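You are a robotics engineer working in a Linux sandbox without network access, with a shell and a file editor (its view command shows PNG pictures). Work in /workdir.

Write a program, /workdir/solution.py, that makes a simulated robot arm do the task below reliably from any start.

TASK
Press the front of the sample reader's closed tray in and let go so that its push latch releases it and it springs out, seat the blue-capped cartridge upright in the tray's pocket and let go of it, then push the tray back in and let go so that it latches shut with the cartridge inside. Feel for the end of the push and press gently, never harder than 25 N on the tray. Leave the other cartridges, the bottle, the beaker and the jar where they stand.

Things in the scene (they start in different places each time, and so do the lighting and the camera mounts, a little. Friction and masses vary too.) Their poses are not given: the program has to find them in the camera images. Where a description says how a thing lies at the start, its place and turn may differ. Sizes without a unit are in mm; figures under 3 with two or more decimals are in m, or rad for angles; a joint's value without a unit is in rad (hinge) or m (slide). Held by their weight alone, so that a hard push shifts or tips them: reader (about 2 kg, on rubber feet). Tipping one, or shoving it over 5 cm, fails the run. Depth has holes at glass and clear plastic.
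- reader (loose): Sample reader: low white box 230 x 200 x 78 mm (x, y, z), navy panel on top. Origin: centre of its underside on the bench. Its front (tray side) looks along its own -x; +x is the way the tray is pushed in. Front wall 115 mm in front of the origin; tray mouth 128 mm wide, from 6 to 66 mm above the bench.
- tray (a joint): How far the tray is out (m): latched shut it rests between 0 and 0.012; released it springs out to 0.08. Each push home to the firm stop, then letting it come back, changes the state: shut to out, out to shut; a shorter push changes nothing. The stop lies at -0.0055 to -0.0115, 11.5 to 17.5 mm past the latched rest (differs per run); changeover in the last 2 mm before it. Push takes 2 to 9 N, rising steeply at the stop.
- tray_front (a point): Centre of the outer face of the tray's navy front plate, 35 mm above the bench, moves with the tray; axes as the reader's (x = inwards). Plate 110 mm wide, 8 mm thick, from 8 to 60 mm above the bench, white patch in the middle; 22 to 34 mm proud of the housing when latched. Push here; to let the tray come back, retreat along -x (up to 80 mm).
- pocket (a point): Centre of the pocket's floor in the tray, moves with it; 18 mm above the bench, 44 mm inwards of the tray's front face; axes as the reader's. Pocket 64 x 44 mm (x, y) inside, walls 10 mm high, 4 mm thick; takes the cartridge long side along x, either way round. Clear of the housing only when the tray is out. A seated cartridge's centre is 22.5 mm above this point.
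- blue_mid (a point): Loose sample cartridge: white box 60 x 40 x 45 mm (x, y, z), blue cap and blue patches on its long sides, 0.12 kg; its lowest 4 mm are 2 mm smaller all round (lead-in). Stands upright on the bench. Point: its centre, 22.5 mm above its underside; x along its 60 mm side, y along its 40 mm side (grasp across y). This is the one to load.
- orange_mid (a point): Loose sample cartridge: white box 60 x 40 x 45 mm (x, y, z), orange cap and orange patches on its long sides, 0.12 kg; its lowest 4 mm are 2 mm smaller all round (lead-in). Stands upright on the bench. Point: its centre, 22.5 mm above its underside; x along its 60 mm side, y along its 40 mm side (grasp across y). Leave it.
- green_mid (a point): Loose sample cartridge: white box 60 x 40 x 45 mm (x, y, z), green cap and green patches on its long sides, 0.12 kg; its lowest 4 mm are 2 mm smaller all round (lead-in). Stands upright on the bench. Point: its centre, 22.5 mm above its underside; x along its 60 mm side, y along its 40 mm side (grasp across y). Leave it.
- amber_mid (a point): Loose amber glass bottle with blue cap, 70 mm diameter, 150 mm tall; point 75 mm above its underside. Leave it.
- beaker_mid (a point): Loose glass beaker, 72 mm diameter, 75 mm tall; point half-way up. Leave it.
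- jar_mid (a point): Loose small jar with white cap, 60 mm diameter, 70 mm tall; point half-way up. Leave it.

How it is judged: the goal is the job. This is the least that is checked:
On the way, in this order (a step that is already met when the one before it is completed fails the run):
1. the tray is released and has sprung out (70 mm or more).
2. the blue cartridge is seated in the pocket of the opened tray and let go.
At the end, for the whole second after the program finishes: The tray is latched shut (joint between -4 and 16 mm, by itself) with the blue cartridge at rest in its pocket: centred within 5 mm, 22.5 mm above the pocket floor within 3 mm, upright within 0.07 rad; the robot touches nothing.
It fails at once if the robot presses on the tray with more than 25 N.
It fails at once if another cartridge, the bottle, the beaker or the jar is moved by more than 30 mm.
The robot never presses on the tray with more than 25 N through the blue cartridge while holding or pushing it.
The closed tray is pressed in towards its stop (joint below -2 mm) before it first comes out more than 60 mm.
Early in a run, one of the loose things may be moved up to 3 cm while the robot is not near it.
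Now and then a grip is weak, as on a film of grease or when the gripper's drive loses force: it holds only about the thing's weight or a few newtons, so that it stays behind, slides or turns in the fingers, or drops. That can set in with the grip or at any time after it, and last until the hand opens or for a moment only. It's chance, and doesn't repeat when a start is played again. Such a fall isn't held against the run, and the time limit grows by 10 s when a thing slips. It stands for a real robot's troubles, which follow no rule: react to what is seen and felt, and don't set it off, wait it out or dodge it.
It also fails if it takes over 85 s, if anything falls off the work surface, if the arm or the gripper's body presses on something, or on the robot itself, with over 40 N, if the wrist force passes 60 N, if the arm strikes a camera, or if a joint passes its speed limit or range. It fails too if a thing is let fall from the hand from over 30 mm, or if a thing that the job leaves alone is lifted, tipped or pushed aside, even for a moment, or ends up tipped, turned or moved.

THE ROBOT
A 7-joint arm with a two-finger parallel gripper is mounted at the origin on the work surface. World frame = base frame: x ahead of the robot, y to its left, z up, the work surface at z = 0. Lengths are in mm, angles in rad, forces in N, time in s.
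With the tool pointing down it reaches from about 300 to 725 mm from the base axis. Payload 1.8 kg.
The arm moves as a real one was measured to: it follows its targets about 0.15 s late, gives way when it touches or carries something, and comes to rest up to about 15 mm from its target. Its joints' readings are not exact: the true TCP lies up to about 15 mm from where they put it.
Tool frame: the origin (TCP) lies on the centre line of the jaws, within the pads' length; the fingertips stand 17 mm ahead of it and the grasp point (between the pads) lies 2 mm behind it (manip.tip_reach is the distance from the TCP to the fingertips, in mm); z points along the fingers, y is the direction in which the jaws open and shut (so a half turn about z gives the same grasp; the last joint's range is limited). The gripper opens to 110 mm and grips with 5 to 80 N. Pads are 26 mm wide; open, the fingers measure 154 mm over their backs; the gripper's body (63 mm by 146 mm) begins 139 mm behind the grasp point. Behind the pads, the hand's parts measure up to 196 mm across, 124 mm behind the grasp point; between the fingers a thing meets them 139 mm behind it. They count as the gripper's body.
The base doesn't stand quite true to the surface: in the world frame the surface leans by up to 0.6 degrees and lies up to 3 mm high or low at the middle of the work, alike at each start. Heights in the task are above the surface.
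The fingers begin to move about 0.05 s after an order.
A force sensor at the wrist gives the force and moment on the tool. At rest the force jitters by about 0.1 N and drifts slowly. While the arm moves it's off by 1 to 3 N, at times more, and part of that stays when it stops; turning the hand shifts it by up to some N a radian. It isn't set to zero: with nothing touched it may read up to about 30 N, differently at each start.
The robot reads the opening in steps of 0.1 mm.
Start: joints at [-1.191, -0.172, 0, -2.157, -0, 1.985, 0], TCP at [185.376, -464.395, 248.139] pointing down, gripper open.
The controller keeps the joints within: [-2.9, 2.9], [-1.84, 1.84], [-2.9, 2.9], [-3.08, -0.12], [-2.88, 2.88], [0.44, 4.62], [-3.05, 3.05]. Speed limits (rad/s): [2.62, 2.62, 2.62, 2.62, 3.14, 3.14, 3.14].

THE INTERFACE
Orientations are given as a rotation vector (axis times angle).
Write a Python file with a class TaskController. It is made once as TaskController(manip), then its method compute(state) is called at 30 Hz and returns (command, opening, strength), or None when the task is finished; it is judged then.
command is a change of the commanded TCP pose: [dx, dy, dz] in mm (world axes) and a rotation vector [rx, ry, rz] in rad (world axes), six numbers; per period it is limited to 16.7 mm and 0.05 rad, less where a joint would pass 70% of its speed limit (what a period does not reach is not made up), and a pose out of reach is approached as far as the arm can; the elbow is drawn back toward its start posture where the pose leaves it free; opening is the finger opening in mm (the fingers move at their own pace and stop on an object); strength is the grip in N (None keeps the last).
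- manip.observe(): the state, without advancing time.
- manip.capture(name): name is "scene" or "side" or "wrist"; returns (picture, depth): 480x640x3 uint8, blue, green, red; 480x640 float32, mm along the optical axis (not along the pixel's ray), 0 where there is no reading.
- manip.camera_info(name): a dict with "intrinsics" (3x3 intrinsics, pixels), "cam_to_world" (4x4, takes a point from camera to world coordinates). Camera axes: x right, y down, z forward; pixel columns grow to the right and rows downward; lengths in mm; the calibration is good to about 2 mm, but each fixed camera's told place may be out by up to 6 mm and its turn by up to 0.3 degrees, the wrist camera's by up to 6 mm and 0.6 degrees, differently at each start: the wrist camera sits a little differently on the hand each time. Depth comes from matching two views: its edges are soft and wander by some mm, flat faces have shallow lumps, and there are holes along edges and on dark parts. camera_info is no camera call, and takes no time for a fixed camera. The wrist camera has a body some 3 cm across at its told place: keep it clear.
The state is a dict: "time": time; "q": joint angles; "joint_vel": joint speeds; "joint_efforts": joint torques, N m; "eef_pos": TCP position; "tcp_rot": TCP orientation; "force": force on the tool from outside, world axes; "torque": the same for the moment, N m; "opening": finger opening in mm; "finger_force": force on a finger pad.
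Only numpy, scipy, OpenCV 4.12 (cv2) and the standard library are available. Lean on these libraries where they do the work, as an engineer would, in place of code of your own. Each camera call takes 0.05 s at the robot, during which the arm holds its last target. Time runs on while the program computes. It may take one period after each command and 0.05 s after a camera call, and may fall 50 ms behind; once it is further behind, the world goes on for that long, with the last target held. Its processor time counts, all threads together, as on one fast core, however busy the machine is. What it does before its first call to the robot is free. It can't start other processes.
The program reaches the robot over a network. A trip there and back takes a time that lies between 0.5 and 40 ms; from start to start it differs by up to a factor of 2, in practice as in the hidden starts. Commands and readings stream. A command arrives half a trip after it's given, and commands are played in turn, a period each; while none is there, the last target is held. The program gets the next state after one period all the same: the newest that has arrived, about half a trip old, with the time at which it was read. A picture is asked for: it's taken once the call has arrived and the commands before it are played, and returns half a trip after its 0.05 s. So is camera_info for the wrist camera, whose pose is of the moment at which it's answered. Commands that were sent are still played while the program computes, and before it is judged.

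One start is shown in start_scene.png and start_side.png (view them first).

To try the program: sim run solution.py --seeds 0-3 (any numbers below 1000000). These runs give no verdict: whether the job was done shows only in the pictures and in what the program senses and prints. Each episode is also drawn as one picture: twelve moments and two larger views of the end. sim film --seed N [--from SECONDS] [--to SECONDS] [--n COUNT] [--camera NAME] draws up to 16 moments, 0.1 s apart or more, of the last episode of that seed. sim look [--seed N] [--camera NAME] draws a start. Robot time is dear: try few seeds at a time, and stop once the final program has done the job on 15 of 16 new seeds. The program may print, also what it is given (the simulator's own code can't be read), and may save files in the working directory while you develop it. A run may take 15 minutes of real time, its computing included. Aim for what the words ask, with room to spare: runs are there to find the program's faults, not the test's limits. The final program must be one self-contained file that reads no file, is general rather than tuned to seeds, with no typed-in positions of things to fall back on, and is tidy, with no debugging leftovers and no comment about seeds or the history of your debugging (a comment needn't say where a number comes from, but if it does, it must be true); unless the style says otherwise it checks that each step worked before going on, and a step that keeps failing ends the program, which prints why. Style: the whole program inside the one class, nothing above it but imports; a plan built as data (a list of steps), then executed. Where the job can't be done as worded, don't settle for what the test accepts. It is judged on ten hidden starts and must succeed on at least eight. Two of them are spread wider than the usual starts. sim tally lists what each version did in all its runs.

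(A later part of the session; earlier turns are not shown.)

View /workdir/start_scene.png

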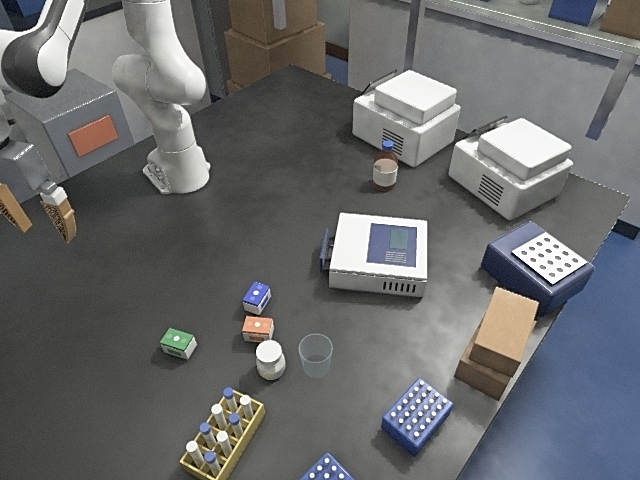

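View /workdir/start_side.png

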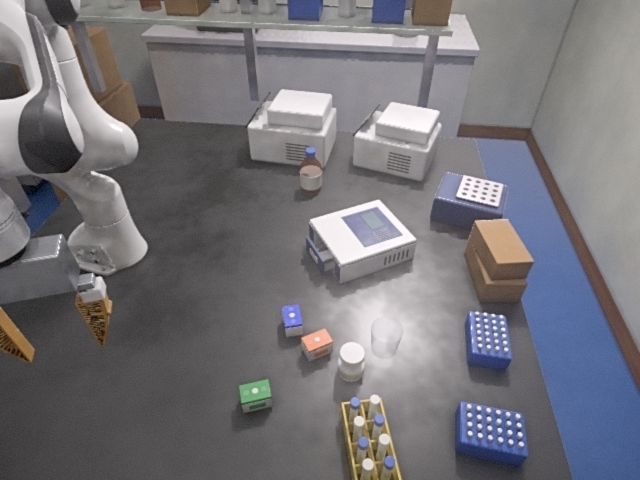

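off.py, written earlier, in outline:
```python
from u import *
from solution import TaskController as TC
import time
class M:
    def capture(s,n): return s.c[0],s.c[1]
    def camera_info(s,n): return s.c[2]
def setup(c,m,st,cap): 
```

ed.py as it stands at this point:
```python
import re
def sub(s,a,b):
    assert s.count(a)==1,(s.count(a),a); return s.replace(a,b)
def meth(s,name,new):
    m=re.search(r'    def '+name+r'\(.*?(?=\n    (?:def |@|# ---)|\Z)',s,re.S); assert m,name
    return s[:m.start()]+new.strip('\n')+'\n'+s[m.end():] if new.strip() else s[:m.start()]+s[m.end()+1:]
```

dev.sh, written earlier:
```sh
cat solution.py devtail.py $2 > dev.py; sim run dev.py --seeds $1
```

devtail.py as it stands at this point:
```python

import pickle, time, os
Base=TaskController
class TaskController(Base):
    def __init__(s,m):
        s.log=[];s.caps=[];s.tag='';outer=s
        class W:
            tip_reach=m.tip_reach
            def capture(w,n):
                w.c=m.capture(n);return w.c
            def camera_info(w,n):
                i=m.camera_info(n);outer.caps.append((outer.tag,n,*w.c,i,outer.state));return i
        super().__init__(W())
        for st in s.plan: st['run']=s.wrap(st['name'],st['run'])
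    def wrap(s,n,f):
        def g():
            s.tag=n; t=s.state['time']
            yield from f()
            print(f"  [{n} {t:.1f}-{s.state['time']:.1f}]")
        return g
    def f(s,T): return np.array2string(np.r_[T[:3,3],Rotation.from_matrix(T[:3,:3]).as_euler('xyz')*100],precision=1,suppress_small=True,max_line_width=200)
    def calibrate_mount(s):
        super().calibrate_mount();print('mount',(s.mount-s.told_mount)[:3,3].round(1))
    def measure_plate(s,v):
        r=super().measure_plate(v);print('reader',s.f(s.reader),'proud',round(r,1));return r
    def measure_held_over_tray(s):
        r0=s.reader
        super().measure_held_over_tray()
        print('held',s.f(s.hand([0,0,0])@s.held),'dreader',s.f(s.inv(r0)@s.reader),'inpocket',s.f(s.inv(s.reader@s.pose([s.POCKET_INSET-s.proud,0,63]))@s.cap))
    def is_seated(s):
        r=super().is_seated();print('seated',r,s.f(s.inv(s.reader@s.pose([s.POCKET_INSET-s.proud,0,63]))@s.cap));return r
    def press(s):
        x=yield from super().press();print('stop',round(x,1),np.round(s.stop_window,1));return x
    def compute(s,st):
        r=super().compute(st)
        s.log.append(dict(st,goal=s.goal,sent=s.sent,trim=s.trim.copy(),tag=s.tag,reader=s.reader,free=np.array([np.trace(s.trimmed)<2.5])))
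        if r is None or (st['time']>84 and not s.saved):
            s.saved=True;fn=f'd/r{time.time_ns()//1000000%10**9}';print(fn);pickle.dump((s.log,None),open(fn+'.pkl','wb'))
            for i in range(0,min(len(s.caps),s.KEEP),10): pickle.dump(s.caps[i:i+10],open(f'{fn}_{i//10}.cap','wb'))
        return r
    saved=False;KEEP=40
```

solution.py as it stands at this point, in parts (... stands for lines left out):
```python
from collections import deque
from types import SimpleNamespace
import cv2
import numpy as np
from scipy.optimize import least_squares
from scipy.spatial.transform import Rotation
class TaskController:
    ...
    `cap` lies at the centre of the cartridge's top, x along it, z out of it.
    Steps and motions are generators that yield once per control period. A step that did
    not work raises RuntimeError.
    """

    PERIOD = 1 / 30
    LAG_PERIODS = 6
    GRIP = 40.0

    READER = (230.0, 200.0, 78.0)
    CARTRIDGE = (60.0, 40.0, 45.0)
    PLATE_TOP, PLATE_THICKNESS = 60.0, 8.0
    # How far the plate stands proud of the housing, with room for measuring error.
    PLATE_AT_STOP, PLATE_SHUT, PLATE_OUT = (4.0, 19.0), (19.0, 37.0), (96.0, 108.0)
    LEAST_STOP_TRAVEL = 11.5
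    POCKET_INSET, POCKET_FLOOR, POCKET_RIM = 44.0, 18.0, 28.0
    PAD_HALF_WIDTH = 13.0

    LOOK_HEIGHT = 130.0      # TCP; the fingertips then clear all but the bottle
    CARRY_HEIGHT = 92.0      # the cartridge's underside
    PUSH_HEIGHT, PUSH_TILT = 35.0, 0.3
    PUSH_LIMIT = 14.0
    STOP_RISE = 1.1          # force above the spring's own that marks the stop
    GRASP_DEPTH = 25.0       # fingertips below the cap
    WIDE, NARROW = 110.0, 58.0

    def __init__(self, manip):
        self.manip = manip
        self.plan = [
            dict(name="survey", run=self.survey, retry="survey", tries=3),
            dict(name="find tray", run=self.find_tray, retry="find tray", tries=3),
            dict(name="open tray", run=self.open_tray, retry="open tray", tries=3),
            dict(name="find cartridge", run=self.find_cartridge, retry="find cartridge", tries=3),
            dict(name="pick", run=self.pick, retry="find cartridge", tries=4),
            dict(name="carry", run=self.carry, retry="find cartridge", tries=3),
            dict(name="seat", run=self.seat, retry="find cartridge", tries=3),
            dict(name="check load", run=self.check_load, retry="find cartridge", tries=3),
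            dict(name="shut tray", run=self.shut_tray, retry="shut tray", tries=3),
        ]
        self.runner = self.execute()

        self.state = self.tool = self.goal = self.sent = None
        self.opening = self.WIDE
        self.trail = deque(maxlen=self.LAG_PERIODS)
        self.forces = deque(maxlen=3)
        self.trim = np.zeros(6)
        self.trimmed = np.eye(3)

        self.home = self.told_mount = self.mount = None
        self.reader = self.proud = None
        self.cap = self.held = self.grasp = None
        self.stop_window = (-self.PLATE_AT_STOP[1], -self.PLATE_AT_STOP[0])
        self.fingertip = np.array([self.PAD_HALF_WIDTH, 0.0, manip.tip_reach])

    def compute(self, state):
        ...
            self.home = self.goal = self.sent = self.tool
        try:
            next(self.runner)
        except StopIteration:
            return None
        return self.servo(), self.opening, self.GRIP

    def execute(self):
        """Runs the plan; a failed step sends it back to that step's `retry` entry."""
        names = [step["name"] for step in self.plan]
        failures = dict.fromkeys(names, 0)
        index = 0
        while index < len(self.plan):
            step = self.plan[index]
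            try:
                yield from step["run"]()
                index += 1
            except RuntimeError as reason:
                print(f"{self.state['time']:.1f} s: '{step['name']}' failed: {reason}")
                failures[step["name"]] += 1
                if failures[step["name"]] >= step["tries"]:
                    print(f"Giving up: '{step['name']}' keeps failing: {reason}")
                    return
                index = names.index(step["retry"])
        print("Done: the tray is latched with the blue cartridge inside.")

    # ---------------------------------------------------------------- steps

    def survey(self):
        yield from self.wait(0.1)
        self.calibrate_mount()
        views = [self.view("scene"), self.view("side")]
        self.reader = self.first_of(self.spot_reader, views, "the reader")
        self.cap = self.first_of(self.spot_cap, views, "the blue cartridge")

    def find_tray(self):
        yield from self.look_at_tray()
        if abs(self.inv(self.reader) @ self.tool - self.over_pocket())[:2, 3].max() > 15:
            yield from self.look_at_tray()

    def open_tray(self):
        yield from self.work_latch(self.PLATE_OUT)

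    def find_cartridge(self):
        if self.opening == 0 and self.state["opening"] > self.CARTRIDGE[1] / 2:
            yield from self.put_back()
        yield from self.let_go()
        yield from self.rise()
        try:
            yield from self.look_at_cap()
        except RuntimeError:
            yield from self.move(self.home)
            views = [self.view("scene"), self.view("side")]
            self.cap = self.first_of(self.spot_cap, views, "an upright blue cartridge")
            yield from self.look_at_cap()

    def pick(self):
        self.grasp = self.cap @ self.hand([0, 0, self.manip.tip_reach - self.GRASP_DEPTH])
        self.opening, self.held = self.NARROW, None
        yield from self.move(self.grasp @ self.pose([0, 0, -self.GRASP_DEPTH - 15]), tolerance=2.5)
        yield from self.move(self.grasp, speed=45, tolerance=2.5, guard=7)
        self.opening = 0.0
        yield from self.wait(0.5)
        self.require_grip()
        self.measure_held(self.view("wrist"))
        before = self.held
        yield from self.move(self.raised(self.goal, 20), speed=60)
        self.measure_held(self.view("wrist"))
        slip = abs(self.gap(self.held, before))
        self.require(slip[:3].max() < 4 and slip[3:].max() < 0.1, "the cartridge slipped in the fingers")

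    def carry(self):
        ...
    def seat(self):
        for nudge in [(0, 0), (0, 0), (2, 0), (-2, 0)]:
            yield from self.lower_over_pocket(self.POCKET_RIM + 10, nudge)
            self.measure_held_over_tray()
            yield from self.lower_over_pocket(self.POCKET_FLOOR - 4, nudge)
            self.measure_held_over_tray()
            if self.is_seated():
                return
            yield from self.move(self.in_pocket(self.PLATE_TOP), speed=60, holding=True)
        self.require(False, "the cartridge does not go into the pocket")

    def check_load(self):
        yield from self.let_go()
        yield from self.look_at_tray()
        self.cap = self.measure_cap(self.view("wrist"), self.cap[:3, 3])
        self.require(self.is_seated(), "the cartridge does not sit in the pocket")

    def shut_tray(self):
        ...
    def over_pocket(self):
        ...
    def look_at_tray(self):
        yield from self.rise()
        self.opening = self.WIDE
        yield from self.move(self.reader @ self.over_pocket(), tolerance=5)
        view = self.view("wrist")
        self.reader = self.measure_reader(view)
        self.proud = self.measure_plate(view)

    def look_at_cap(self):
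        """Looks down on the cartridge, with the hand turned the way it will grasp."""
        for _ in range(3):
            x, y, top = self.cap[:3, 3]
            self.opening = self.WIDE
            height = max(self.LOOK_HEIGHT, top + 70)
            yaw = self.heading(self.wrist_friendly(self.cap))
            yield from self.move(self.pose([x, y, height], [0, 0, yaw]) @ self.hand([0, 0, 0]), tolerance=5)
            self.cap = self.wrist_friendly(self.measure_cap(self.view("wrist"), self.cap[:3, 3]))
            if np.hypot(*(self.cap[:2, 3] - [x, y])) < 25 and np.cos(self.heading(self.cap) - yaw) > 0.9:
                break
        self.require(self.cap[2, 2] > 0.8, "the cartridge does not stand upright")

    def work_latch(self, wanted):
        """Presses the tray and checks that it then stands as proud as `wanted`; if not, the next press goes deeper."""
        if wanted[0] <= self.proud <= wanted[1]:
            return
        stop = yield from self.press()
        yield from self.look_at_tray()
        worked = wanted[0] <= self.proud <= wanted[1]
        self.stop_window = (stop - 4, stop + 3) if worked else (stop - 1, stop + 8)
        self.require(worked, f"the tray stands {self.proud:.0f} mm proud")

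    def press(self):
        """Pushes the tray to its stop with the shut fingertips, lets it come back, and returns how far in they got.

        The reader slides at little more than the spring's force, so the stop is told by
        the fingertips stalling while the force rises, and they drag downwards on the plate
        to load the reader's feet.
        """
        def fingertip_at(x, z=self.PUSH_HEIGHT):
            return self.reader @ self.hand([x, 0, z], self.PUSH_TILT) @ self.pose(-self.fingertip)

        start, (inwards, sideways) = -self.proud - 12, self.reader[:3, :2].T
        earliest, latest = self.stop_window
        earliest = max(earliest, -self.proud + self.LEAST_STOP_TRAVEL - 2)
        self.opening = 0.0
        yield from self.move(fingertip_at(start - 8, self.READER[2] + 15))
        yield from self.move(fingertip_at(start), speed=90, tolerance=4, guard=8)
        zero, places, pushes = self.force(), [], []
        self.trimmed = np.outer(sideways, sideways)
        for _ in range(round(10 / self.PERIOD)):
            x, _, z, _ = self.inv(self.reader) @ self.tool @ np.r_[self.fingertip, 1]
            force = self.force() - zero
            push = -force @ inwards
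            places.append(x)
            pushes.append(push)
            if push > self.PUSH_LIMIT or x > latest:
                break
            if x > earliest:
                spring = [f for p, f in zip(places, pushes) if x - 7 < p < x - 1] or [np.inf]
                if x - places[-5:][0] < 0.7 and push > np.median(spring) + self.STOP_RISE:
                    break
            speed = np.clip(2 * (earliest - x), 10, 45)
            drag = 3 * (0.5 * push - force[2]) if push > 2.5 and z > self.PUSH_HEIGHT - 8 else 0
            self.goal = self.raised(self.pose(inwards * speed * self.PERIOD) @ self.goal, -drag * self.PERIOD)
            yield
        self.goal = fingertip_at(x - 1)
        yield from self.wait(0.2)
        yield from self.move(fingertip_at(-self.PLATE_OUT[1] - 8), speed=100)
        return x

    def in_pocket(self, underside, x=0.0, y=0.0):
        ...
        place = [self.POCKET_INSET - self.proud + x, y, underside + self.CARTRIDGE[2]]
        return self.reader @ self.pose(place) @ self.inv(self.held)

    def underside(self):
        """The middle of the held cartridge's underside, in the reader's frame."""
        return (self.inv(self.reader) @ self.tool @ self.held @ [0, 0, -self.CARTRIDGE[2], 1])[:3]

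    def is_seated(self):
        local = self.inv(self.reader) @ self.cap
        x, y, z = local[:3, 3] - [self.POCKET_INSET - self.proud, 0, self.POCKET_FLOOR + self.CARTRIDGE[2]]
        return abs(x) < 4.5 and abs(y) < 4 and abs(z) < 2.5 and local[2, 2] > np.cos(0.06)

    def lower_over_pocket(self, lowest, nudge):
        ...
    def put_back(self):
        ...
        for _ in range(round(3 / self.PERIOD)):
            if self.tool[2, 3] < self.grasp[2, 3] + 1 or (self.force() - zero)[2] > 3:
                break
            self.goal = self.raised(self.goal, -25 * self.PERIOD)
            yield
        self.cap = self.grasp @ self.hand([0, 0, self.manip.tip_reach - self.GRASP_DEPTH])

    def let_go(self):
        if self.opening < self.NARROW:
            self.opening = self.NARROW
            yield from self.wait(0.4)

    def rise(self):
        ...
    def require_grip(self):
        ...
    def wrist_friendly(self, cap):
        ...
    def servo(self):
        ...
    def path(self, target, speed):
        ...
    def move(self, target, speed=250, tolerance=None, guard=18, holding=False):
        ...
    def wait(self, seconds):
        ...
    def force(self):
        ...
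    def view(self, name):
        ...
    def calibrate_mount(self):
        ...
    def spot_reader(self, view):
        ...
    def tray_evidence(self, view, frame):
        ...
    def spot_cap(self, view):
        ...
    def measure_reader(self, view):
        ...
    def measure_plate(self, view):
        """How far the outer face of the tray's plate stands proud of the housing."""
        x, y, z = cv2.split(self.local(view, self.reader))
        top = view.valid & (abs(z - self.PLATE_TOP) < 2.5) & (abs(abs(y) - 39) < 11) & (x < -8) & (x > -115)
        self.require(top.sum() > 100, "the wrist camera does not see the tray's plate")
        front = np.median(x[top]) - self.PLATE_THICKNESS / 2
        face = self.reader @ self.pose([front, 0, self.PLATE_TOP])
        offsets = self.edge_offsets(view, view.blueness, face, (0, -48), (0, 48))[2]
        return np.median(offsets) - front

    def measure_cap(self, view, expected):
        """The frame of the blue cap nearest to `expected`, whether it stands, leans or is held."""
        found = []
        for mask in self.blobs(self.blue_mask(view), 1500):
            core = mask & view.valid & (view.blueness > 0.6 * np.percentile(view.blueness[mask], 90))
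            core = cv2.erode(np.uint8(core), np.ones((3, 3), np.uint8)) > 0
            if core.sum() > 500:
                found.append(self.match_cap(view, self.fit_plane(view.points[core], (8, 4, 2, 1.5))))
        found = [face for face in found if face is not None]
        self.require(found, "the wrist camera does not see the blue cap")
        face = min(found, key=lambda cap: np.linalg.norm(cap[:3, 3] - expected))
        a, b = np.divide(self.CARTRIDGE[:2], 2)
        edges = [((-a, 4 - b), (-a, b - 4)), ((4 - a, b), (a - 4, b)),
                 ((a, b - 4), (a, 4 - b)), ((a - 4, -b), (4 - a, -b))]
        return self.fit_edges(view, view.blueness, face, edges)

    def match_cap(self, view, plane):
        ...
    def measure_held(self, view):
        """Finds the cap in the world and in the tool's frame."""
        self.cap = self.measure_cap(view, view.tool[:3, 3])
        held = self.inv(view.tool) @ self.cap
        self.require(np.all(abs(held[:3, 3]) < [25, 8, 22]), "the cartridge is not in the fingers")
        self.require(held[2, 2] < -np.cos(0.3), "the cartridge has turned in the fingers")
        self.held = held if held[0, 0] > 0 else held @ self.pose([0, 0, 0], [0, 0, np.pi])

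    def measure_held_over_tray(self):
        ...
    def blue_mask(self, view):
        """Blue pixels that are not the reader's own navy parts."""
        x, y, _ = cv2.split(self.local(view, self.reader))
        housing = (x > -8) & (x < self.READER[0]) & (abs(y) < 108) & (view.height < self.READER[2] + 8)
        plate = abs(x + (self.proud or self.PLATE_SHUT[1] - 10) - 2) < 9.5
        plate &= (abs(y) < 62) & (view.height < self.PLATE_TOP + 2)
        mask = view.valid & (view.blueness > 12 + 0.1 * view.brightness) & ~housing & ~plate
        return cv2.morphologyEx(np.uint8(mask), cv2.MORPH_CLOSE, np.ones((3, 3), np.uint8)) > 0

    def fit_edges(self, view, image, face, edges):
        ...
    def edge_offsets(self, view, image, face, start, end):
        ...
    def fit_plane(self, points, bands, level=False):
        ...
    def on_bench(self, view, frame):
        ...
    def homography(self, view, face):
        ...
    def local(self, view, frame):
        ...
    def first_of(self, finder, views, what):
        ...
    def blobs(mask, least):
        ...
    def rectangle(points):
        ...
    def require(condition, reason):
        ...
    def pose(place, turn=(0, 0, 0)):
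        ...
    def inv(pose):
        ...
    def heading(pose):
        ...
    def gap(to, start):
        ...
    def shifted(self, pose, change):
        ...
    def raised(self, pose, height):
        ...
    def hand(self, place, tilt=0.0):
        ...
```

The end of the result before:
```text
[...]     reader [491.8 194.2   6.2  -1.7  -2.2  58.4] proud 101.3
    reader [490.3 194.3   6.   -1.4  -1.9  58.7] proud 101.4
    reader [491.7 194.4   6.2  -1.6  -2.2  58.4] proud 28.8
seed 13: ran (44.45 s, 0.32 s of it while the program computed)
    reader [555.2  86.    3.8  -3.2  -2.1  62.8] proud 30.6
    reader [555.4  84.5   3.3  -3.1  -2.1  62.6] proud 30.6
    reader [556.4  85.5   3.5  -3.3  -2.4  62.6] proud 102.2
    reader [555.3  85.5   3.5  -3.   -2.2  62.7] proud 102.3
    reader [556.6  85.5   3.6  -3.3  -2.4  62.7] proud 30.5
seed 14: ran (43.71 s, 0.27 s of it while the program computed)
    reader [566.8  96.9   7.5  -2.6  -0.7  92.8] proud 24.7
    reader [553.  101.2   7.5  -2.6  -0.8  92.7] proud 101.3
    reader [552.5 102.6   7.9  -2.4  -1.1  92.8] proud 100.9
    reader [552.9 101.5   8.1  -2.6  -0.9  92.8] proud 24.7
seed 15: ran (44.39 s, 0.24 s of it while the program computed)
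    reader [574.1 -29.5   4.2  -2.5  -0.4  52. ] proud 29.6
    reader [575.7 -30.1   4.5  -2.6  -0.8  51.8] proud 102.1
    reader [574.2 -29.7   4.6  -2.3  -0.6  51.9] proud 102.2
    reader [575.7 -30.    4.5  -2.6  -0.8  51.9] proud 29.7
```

```bash
cd /workdir; cat > a7.py <<'E'
from off import *
ims=[]
for f in sorted(glob.glob('d/r*.pkl')):
  name=f[2:-4];log,caps=load(name);m=M();c=TC(m)
  for k in caps[1:3]:
    m.c=k[2:5];v=c.view(k[1]);c.reader=c.spot_reader(v);o=[]
    for mask in c.blobs(c.blue_mask(v),60):
        mask&=v.valid
        if mask.sum()<40: continue
        top=np.percentile(v.height[mask],70)
        if not 30<top<75: continue
        ce,size,yaw=c.rectangle(v.points[mask&(v.height>top-8)][:,:2])
        if size[0]<100 and size[1]>12:o.append((ce.round().tolist(),size.round().tolist(),round(top),round(np.median(v.blueness[mask])),int(mask.sum())))
    print(name,k[1],o)
    if name in('r214051177','r214108148','r214101760') and k[1]=='scene': ims+=[k[2],cm(c.blue_mask(v)*1.,0,1)]
cv2.imwrite('m.png',grid(ims[::2]+ims[1::2]))
E
python3 a7.py
```

View /workdir/m.png

```text
r214051177 scene [([498.0, -214.0], [54.0, 53.0], 41, 56, 420), ([900.0, -390.0], [59.0, 33.0], 51, 38, 401)]
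r214051177 side [([501.0, -213.0], [65.0, 46.0], 42, 75, 459)]
r214054844 scene [([705.0, -140.0], [61.0, 41.0], 42, 49, 445), ([911.0, -393.0], [88.0, 46.0], 52, 36, 565)]
r214054844 side [([708.0, -136.0], [58.0, 47.0], 42, 60, 485)]
r214055665 scene [([427.0, -425.0], [65.0, 36.0], 43, 68, 481), ([914.0, -399.0], [100.0, 53.0], 52, 48, 1075)]
r214055665 side [([424.0, -423.0], [62.0, 43.0], 47, 74, 676)]
r214055769 scene [([557.0, -286.0], [56.0, 42.0], 44, 66, 510)]
r214055769 side [([554.0, -280.0], [61.0, 48.0], 45, 67, 543)]
r214100090 scene [([662.0, -137.0], [63.0, 45.0], 43, 62, 477), ([928.0, -408.0], [61.0, 54.0], 52, 43, 613)]
r214100090 side [([653.0, -138.0], [55.0, 49.0], 44, 64, 482)]
r214101760 scene [([907.0, 1034.0], [26.0, 18.0], 32, 26, 66), ([932.0, -412.0], [78.0, 75.0], 52, 44, 1038)]
r214101760 side [([651.0, -112.0], [59.0, 46.0], 45, 68, 409)]
r214103967 scene [([404.0, -221.0], [63.0, 44.0], 42, 57, 443), ([907.0, -391.0], [70.0, 35.0], 51, 44, 506)]
r214103967 side [([399.0, -220.0], [58.0, 41.0], 45, 52, 387)]
r214108148 scene [([452.0, -287.0], [61.0, 50.0], 42, 62, 491), ([911.0, -406.0], [54.0, 46.0], 50, 52, 533)]
r214108148 side [([456.0, -288.0], [62.0, 42.0], 44, 77, 550)]
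r214148945 scene [([430.0, -134.0], [62.0, 35.0], 43, 65, 335), ([909.0, -397.0], [86.0, 45.0], 53, 41, 724)]
r214148945 side [([426.0, -133.0], [64.0, 43.0], 43, 62, 388)]
r214149340 scene [([536.0, -138.0], [62.0, 40.0], 47, 65, 415)]
r214149340 side [([537.0, -139.0], [69.0, 34.0], 42, 79, 423)]
r214150039 scene [([412.0, -291.0], [54.0, 49.0], 40, 62, 488)]
r214150039 side [([409.0, -292.0], [61.0, 42.0], 43, 86, 610)]
r214157335 scene [([579.0, -204.0], [66.0, 38.0], 44, 76, 403), ([922.0, -410.0], [70.0, 63.0], 52, 59, 897)]
r214157335 side [([576.0, -205.0], [66.0, 43.0], 45, 81, 512)]
```

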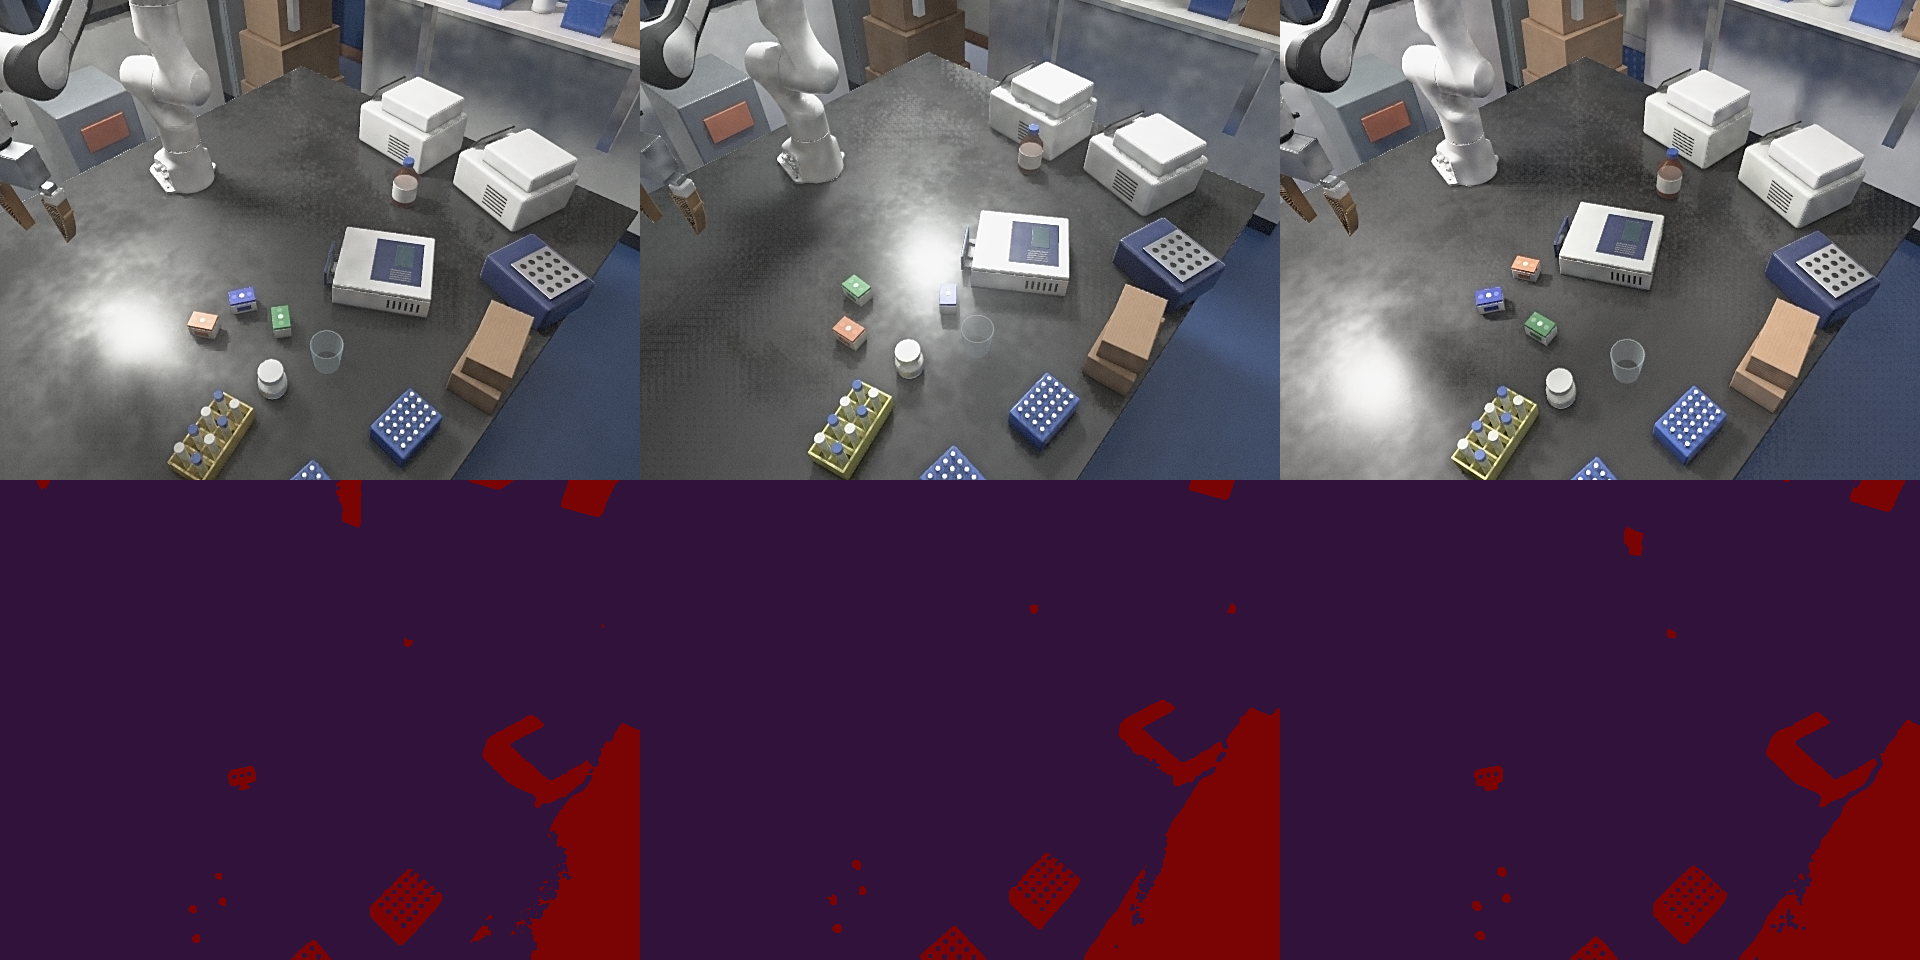

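```bash
cd /workdir; python3 - <<'E'
from ed import *
s=open('solution.py').read()
s=s[:s.index('        self.plan = [')]+'''        self.plan = [
            dict(name="survey", run=self.survey, retry="survey", tries=3),
            dict(name="find tray", run=self.find_tray, retry="find tray", tries=3),
            dict(name="open tray", run=self.work_latch, unless=self.is_out, until=self.is_out,
                 retry="find tray", tries=4),
            dict(name="find cartridge", run=self.find_cartridge, retry="find cartridge", tries=3),
            dict(name="pick", run=self.pick, unless=self.is_seated, retry="find cartridge", tries=4),
            dict(name="carry", run=self.carry, unless=self.is_seated, retry="find cartridge", tries=3),
            dict(name="seat", run=self.seat, unless=self.is_seated, until=self.is_seated,
                 retry="find cartridge", tries=3),
            dict(name="let go", run=self.release, until=self.is_seated, retry="find cartridge", tries=3),
            dict(name="shut tray", run=self.work_latch, unless=self.is_shut, until=self.is_shut,
                 retry="shut tray", tries=3),
        ]
'''+s[s.index('        self.runner = '):]
s=meth(s,'execute','''
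    def execute(self):
        """Runs the plan. A step is skipped if `unless` holds and has failed if `until` does not
        hold after it; a failure sends the plan back to the step named in `retry`."""
        names = [step["name"] for step in self.plan]
        failures = dict.fromkeys(names, 0)
        index = 0
        while index < len(self.plan):
            step = self.plan[index]
            try:
                if not ("unless" in step and step["unless"]()):
                    yield from step["run"]()
                if "until" in step:
                    self.require(step["until"](), f"the check {step['until'].__name__} is not met")
                index += 1
            except RuntimeError as reason:
                print(f"{self.state['time']:.1f} s: '{step['name']}' failed: {reason}")
                failures[step["name"]] += 1
                if failures[step["name"]] >= step["tries"]:
                    print(f"Giving up: '{step['name']}' keeps failing: {reason}")
                    return
                index = names.index(step["retry"])
        print("Done: the tray is latched with the blue cartridge inside.")
''')
s=meth(s,'survey','''
    def survey(self):
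        yield from self.wait(0.1)
        self.calibrate_mount()
        views = [self.view("scene"), self.view("side")]
        self.reader = self.spot_reader(views)
        self.cap = self.spot_cap(views)
''')
s=meth(s,'open_tray','''
    def work_latch(self):
        """Presses the tray once and looks at it; if that changed nothing, the next press may go deeper."""
        was_out = self.is_out()
        fingertip = yield from self.press()
        yield from self.look_at_tray()
        stop = (self.inv(self.reader) @ fingertip)[0]
        self.stop_window = (stop - 1, stop + 8) if self.is_out() == was_out else (stop - 5, stop + 3)
''')
s=meth(s,'shut_tray','')
i=s.index('    def work_latch(self, wanted)');s=s[:i]+s[s.index('    def press('):]
s=meth(s,'find_cartridge','''
    def find_cartridge(self):
        if self.opening == 0:
            yield from self.wait(0.3)
            if self.state["opening"] > self.CARTRIDGE[1] / 2:
                yield from self.put_back()
        yield from self.open_fingers()
        yield from self.rise()
        try:
            yield from self.look_at_cap()
        except RuntimeError:
            yield from self.move(self.home)
            self.cap = self.spot_cap([self.view("scene"), self.view("side")])
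            yield from self.look_at_cap(extra_height=60)
''')
s=sub(s,"def look_at_cap(self):","def look_at_cap(self, extra_height=0):")
s=sub(s,"height = max(self.LOOK_HEIGHT, top + 70)","height = max(self.LOOK_HEIGHT, top + 70) + extra_height")
s=sub(s,'''        self.grasp = self.cap @ self.hand([0, 0, self.manip.tip_reach - self.GRASP_DEPTH])
        self.opening, self.held = self.NARROW, None
        yield from self.move(self.grasp @ self.pose([0, 0, -self.GRASP_DEPTH - 15]), tolerance=2.5)
''','''        self.opening, self.held = self.NARROW, None
        for _ in range(3):
            aim = self.cap
            yield from self.move(aim @ self.hand([0, 0, self.manip.tip_reach + 15]), tolerance=2.5)
            self.cap = self.measure_cap(self.view("wrist"), aim)
            if np.linalg.norm((self.cap - aim)[:2, 3]) < 2:
                break
        self.grasp = self.cap @ self.hand([0, 0, self.manip.tip_reach - self.GRASP_DEPTH])
''')
s=sub(s,'''        self.require(False, "the cartridge does not go into the pocket")
''','')
s=meth(s,'check_load','''
    def release(self):
        yield from self.open_fingers()
        view = yield from self.look_at_tray()
        self.cap = self.measure_cap(view, self.cap)
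''')
s=sub(s,"        self.proud = self.measure_plate(view)\n","        self.proud = self.measure_plate(view)\n        return view\n")
s=sub(s,"def let_go(self)","def open_fingers(self)")
s=sub(s,'self.measure_cap(self.view("wrist"), self.cap[:3, 3])','self.measure_cap(self.view("wrist"), self.cap)')
s=sub(s,"self.measure_cap(view, view.tool[:3, 3])","self.measure_cap(view, view.tool)")
s=sub(s,'''        face = min(found, key=lambda cap: np.linalg.norm(cap[:3, 3] - expected))
''','''        face = min(found, key=lambda cap: np.linalg.norm((cap - expected)[:3, 3]))
        if face[:3, 0] @ expected[:3, 0] < 0:
            face = face @ self.pose([0, 0, 0], [0, 0, np.pi])
''')
s=sub(s,"self.held = held if held[0, 0] > 0 else held @ self.pose([0, 0, 0], [0, 0, np.pi])","self.held = held")
s=sub(s,"and returns how far in they got.","and returns where they stopped.")
s=sub(s,"start, (inwards, sideways) = -self.proud - 12, self.reader[:3, :2].T","clear = -self.PLATE_OUT[1] - 8\n        start = max(-self.proud - 42, clear)\n        inwards, sideways = self.reader[:3, :2].T")
s=sub(s,"fingertip_at(start - 8, self.READER[2] + 15)","fingertip_at(start - 5, self.READER[2] + 20)")
s=sub(s,'''        zero, places, pushes =''','''        if self.is_shut():
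            shift = (self.measure_reader(self.view("wrist")) - self.reader)[:2, 3]
            self.require(np.linalg.norm(shift) < 6, "the reader has been moved")
        zero, places, pushes =''')
s=sub(s,'''            x, _, z, _ = self.inv(self.reader) @ self.tool @ np.r_[self.fingertip, 1]
''','''            fingertip = self.tool @ np.r_[self.fingertip, 1]
            x, _, z, _ = self.inv(self.reader) @ fingertip
''')
s=sub(s,"fingertip_at(-self.PLATE_OUT[1] - 8), speed=100)\n        return x","fingertip_at(clear), speed=100)\n        return fingertip")
s=sub(s,"    def is_seated(self):",'''    def is_out(self):
        return self.PLATE_OUT[0] <= self.proud <= self.PLATE_OUT[1]

    def is_shut(self):
        return self.PLATE_SHUT[0] <= self.proud <= self.PLATE_SHUT[1]

    def is_seated(self):''')
s=meth(s,'spot_reader','''
    def spot_reader(self, views):
        """The reader's rough frame from the fixed cameras: a top of its height and size, its tray towards the robot."""
        for view in views:
            for mask in self.blobs(view.valid & (abs(view.height - self.READER[2]) < 7), 1500):
                centre, size, yaw = self.rectangle(view.points[mask][:, :2])
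                if np.all(abs(size - self.READER[:2]) < 25):
                    frames = [self.pose([*centre, 0], [0, 0, yaw + k * np.pi / 2]) for k in range(4)]
                    frames = [frame for frame in frames if frame[:2, 0] @ centre > 0]
                    frame = max(frames, key=lambda frame: sum(self.tray_evidence(seen, frame) for seen in views))
                    return frame @ self.pose([-self.READER[0] / 2, 0, 0])
        raise RuntimeError("the fixed cameras do not see the reader")
''')
s=meth(s,'spot_cap','''
    def spot_cap(self, views):
        """The cap's rough frame from the fixed cameras: the blue patch within reach that is most like it."""
        found = []
        for view in views:
            for mask in self.blobs(self.blue_mask(view), 100):
                top = np.percentile(view.height[mask], 70)
                centre, size, yaw = self.rectangle(view.points[mask & (view.height > top - 8)][:, :2])
                misfit = abs(size - self.CARTRIDGE[:2]).max()
                if misfit < 20 and 35 < top < 70 and np.hypot(*centre) < self.REACH:
                    found.append((misfit + abs(top - self.CARTRIDGE[2]), self.pose([*centre, top], [0, 0, yaw])))
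        self.require(found, "the fixed cameras do not see an upright blue cartridge within reach")
        return min(found, key=lambda item: item[0])[1]
''')
s=meth(s,'first_of','')
s=sub(s,"    GRIP = 40.0\n","    GRIP = 40.0\n    REACH = 820.0\n")
s=sub(s,"110.0, 58.0","110.0, 55.0")
s=sub(s,'''        mask = view.valid & (view.blueness > 12 + 0.1 * view.brightness) & ~housing & ~plate
        return cv2.morphologyEx(np.uint8(mask), cv2.MORPH_CLOSE, np.ones((3, 3), np.uint8)) > 0''','''        return view.valid & (view.blueness > 18) & (view.height > 30) & ~housing & ~plate''')
s=sub(s,"Blue pixels that are not the reader's own navy parts.","Blue pixels, clear of the bench, that are not the reader's own navy parts.")
s=sub(s,"core = mask & view.valid & (view.blueness","core = mask & (view.blueness")
s=sub(s,"        return np.median(offsets) - front",'''        self.require(len(offsets), "the tray's plate is out of the picture")
        return np.median(offsets) - front''')
open('solution.py','w').write(s)
s=open('devtail.py').read()
s=sub(s,"print('stop',round(x,1),","print('stop',round((s.inv(s.reader)@x)[0],1),")
s=sub(s,"r=super().is_seated();print('seated',r,","r=super().is_seated();r and s.tag=='let go' and print('seated',r,")
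open('devtail.py','w').write(s)
E
cat > a8.py <<'E'
from off import *
for f in sorted(glob.glob('d/r*.pkl')):
  name=f[2:-4];log,caps=load(name);m=M();c=TC(m);setup(c,m,caps[0][5],caps[0][2:5]);c.calibrate_mount();V=[];o=[]
  for k in caps[1:3]: m.c=k[2:5];V.append(c.view(k[1]))
  c.reader=c.spot_reader(V)
  for v in V:
    try:o.append(pp(c.spot_cap([v]))[[0,1,5]].round(1))
    except RuntimeError:o.append(None)
  for tag,n,im,d,info,st in caps[3:]:
    if n=='wrist' and 'tray' not in tag:
      c.reader=[l for l in log if l['time']<=st['time']][-2]['reader'];c.proud=101.5;m.c=im,d,info;v=c.view(n)
      try: cp=c.measure_cap(v,v.tool);o.append(int(np.percentile(v.blueness[c.blue_mask(v)],70)))
      except RuntimeError:o.append('X')
  L=[l for l in log if l['tag']=='carry']
  if L:
    z=[(np.linalg.inv(l['reader'])@np.r_[l['eef_pos'],1])[2]-37 for l in L if np.hypot(*(l['eef_pos']-L[0]['eef_pos'])[:2])>15];o.append(f'minz {min(z):.0f}')
  print(name,*o)
E
python3 a8.py
```

```text
r214051177 [ 499.4 -214.8    1. ] [ 501.4 -213.1    1. ] X X X X X X
r214054844 [ 705.7 -139.3    0.3] [ 708.  -138.2    0.3] 105 100 99 77 79 79 94 95 minz 87
r214055665 [ 427.2 -425.6    2.7] [ 424.5 -422.9    2.6] 110 121 120 100 99 99 104 104 minz 90
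r214055769 [ 558.7 -286.7    0.6] [ 554.8 -281.3    0.6] 118 114 87 87 94 91 90 106 106 minz 83
r214100090 [ 662.2 -137.2    0.4] [ 653.9 -138.6    0.2] 113 89 90 84 81 81 96 96 minz 86
r214101760 None [ 651.2 -112.5    2.1] 100 79 80 79 78 78 92 92 minz 89
r214103967 [ 403.9 -221.1    1.3] [ 397.9 -220.3    1.2] 94 107 106 95 94 93 102 102 minz 92
r214108148 [ 452.1 -287.5    0.9] [ 457.  -288.8    1. ] X X X X X X
r214148945 [ 429.7 -134.4    2.5] [ 426.2 -133.5    2.4] 99 106 105 87 85 85 96 96 minz 92
r214149340 [ 536.4 -137.8    1.9] [ 537.1 -142.2    1.9] 100 117 117 85 84 83 89 89 minz 90
r214150039 [ 413.3 -291.6    1.1] [ 409.9 -293.6    1. ] 79 87 89 85 83 83 105 105 minz 87
r214157335 [ 579.2 -204.5    2.5] [ 577.6 -205.8    2.4] 112 104 116 115 84 80 79 89 89 minz 89
```

```bash
cd /workdir; cat > inj.py <<'E'
Dev=TaskController
class TaskController(Dev):
    t0=None;mode=None;KEEP=30
    def compute(s,st):
        r=super().compute(st)
        if r is None: return r
        if s.mode is None and s.cap is not None:
            s.mode=MODE(s.cap[:2,3]);print('mode',s.mode)
        if s.t0 is None and s.held is not None:
            u=s.underside();d=np.hypot(*(s.tool-s.grasp)[:2,3])
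            if (s.mode=='lift' and s.tag=='pick') or (s.mode=='carry' and s.tag=='carry' and d>50) or (s.mode=='seat' and s.tag=='seat' and u[2]<60) or (s.mode=='hover' and s.tag=='seat'):
                s.t0=st['time'];print('inject',s.t0,u.round())
        if s.t0 is not None and st['time']<s.t0+(1.2 if s.mode=='lift' else .35) and r[1]==0: return r[0],42.5,r[2]
        return r
MODE=lambda p:'carry' if np.hypot(*(p-[500,-214]))<20 else 'seat' if np.hypot(*(p-[455,-288]))<20 else 'lift' if np.hypot(*(p-[537,-140]))<20 else 'hover'
E
rm d/r*; sh dev.sh 4,11,14,10 inj.py > o2.txt; cut -c1-190 o2.txt
```

```text
seed 4: ran (57.51 s, 0.17 s of it while the program computed)
  peaks (forces smoothed over 0.04 s; joint_speed as a share of its limit): {'wrist_N': 10.17, 'joint_speed': 0.53}
  printed:
    mount [-1.4 -0.5 -1.3]
      [survey 0.0-0.1]
    mode carry
    reader [617.5  15.8   4.3  -2.7  -1.1  54.3] proud 30.4
      [find tray 0.1-3.5]
    stop -12.3 [-19.  -4.]
    reader [618.   15.5   5.1  -2.7  -1.2  54.2] proud 101.6
      [open tray 3.5-13.7]
      [find cartridge 13.7-15.9]
    18.9 s: 'pick' failed: the hand ran into something
      [find cartridge 18.9-20.7]
      [pick 20.7-26.2]
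    inject 27.65 [-176.  -94.   96.]
    28.1 s: 'carry' failed: the cartridge is not in the fingers
      [find cartridge 28.1-31.7]
      [pick 31.7-37.3]
    held [0.6 0.2 7.4 0.  0.5 0.1] dreader [ 0.3  1.  -0.3  0.1  0.   0.1] inpocket [ 0.2 -0.2 75.   0.5 -0.3  1. ]
      [carry 37.3-39.4]
    held [ 0.4  0.1  7.4 -0.1  0.5 -0. ] dreader [ 0.3  0.8 -0.8  0.  -0.1  0.2] inpocket [-0.7 -0.8 19.5 -0.4  0.  -0.7]
    held [0.4 0.1 7.4 0.1 0.4 0.2] dreader [ 0.1  0.3  0.9 -0.  -0.1  0. ] inpocket [-0.2 -0.8  0.2 -0.   0.   0.3]
      [seat 39.4-43.2]
    reader [617.9  16.8   5.   -2.5  -1.3  54.4] proud 101.8
      [let go 43.2-45.4]
    seated True [-0.  -1.6  0.3 -0.3 -0.1 -1. ]
    stop -13.0 [-17.6  -9.6]
    reader [618.   15.7   5.   -2.7  -1.2  54.3] proud 30.5
      [shut tray 45.4-56.0]
    Done: the tray is latched with the blue cartridge inside.
    d/r214421327
seed 11: ran (58.95 s, 0.14 s of it while the program computed)
  peaks (forces smoothed over 0.04 s; joint_speed as a share of its limit): {'wrist_N': 25.3, 'joint_speed': 0.45}
  printed:
    mount [ 4.7 -3.2  0.2]
      [survey 0.0-0.1]
    mode seat
    reader [464.9 -21.2   3.8  -3.6  -1.2  51.5] proud 30.5
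      [find tray 0.1-3.1]
    stop -10.7 [-19.  -4.]
    reader [465.1 -20.8   3.9  -3.5  -1.2  51.2] proud 102.0
      [open tray 3.1-14.2]
      [find cartridge 14.2-17.4]
      [pick 17.4-23.1]
    held [ 0.6  0.4  8.9 -0.3  0.1  0.5] dreader [ 0.5  0.5 -0.   0.2 -0.1 -0. ] inpocket [ 1.4  1.4 74.5  0.6 -1.  -3. ]
      [carry 23.1-26.6]
    inject 27.9417 [-53.  -0.  60.]
    28.4 s: 'seat' failed: the cartridge is not in the fingers
      [find cartridge 28.4-31.9]
      [pick 31.9-38.1]
    held [-2.6  0.4  3.7 -1.  -3.   0.3] dreader [ 0.4 -2.1 -0.   0.  -0.1  1.2] inpocket [-0.7  3.1 68.7 -1.1 -3.4 -1.5]
      [carry 38.1-40.1]
    held [-2.5  0.4  3.7 -0.9 -3.   0.3] dreader [ 0.1  1.  -1.4  0.   0.   0.1] inpocket [ 0.1 -0.8 20.  -0.1 -0.2 -0. ]
    held [-2.   0.5  3.7 -0.8 -3.   0. ] dreader [ 0.   0.5  0.9  0.  -0.1  0.1] inpocket [ 0.4 -0.5  0.2 -0.   0.1 -0.4]
      [seat 40.1-43.7]
    reader [466.4 -21.5   3.9  -3.3  -1.4  52.4] proud 101.9
      [let go 43.7-46.1]
    seated True [-0.1 -1.5  0.2 -0.4 -0.1 -1.4]
    stop -10.1 [-16.1  -8.1]
    reader [466.1 -22.5   4.   -3.5  -1.2  52.4] proud 30.9
      [shut tray 46.1-57.5]
    Done: the tray is latched with the blue cartridge inside.
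    d/r214428657
seed 14: ran (59.68 s, 0.11 s of it while the program computed)
  peaks (forces smoothed over 0.04 s; joint_speed as a share of its limit): {'wrist_N': 10.8, 'joint_speed': 0.63}
  printed:
    mount [ 2.4 -1.4  1.5]
      [survey 0.0-0.1]
    mode lift
    reader [566.8  97.    7.6  -2.7  -0.7  92.8] proud 24.7
      [find tray 0.1-3.5]
    6.3 s: 'open tray' failed: the reader has been moved
    reader [552.7 101.8   7.5  -2.6  -0.9  92.7] proud 24.9
      [find tray 6.3-9.3]
    stop -9.8 [-19.  -4.]
    reader [553.  101.6   8.1  -2.6  -0.9  92.7] proud 101.3
      [open tray 9.3-19.5]
      [find cartridge 19.5-23.0]
    inject 27.8417 [-204. -145.   -2.]
    28.5 s: 'pick' failed: the cartridge slipped in the fingers
      [find cartridge 28.5-31.3]
      [pick 31.3-37.0]
    held [-1.2 -0.4  8.3  0.1  0.1 -0.2] dreader [ 0.5  0.4  0.  -0.  -0.2 -0. ] inpocket [-0.9 -1.  74.3 -0.2 -0.1  1.2]
      [carry 37.0-41.1]
    held [-1.5 -0.5  8.3  0.1  0.1 -0. ] dreader [-0.4  0.8 -1.6  0.   0.1  0.4] inpocket [-0.2 -0.3 20.2  0.  -0.2 -0.3]
    held [-1.5 -0.4  8.3  0.1  0.3  0. ] dreader [ 0.3  0.4  0.7  0.2 -0.  -0.2] inpocket [-0.3 -0.4 -0.2 -0.3  0.2  0.4]
      [seat 41.1-45.0]
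    reader [552.6 102.8   7.9  -2.4  -1.1  92.6] proud 101.2
      [let go 45.0-47.2]
    seated True [-0.2 -1.4 -0.1 -0.3 -0.5  0. ]
    stop -10.3 [-14.8  -6.8]
    reader [553.  101.6   8.1  -2.6  -0.9  92.8] proud 24.8
      [shut tray 47.2-58.2]
    Done: the tray is latched with the blue cartridge inside.
    d/r214422505
seed 10: ran (41.68 s, 0.21 s of it while the program computed)
  peaks (forces smoothed over 0.04 s; joint_speed as a share of its limit): {'wrist_N': 9.33, 'joint_speed': 0.49}
  printed:
    mount [ 3.2  3.3 -1.1]
      [survey 0.0-0.1]
    mode hover
    reader [602.1  40.8   6.9  -2.5  -1.3  57.4] proud 32.4
      [find tray 0.1-3.5]
    stop -13.4 [-19.  -4.]
    reader [602.5  41.3   8.2  -2.4  -1.5  57.4] proud 101.0
      [open tray 3.5-13.6]
      [find cartridge 13.6-16.2]
      [pick 16.2-21.7]
    held [-0.4  0.   8.1  0.1 -0.2  0.9] dreader [-0.1  0.4 -0.2 -0.1  0.1  0. ] inpocket [ 1.   0.4 74.2  0.7 -1.3  0.8]
      [carry 21.7-24.9]
    inject 24.9083 [-55.   1.  92.]
    25.4 s: 'seat' failed: the cartridge is not in the fingers
      [find cartridge 25.4-27.5]
    reader [602.   42.4   8.1  -2.2  -1.6  57.4] proud 101.2
      [let go 27.5-29.4]
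    seated True [ 1.  -1.9 -0.1 -0.2  0.1 -0.2]
    stop -14.0 [-18.9 -10.9]
    reader [602.4  41.6   8.3  -2.4  -1.6  57.2] proud 32.2
      [shut tray 29.4-40.2]
    Done: the tray is latched with the blue cartridge inside.
    d/r214406666
seed 4 drawn, picture: /workdir/pics/film_28_4.png
seed 10 drawn, picture: /workdir/pics/film_28_10.png
seed 11 drawn, picture: /workdir/pics/film_28_11.png
seed 14 drawn, picture: /workdir/pics/film_28_14.png
4 run
```

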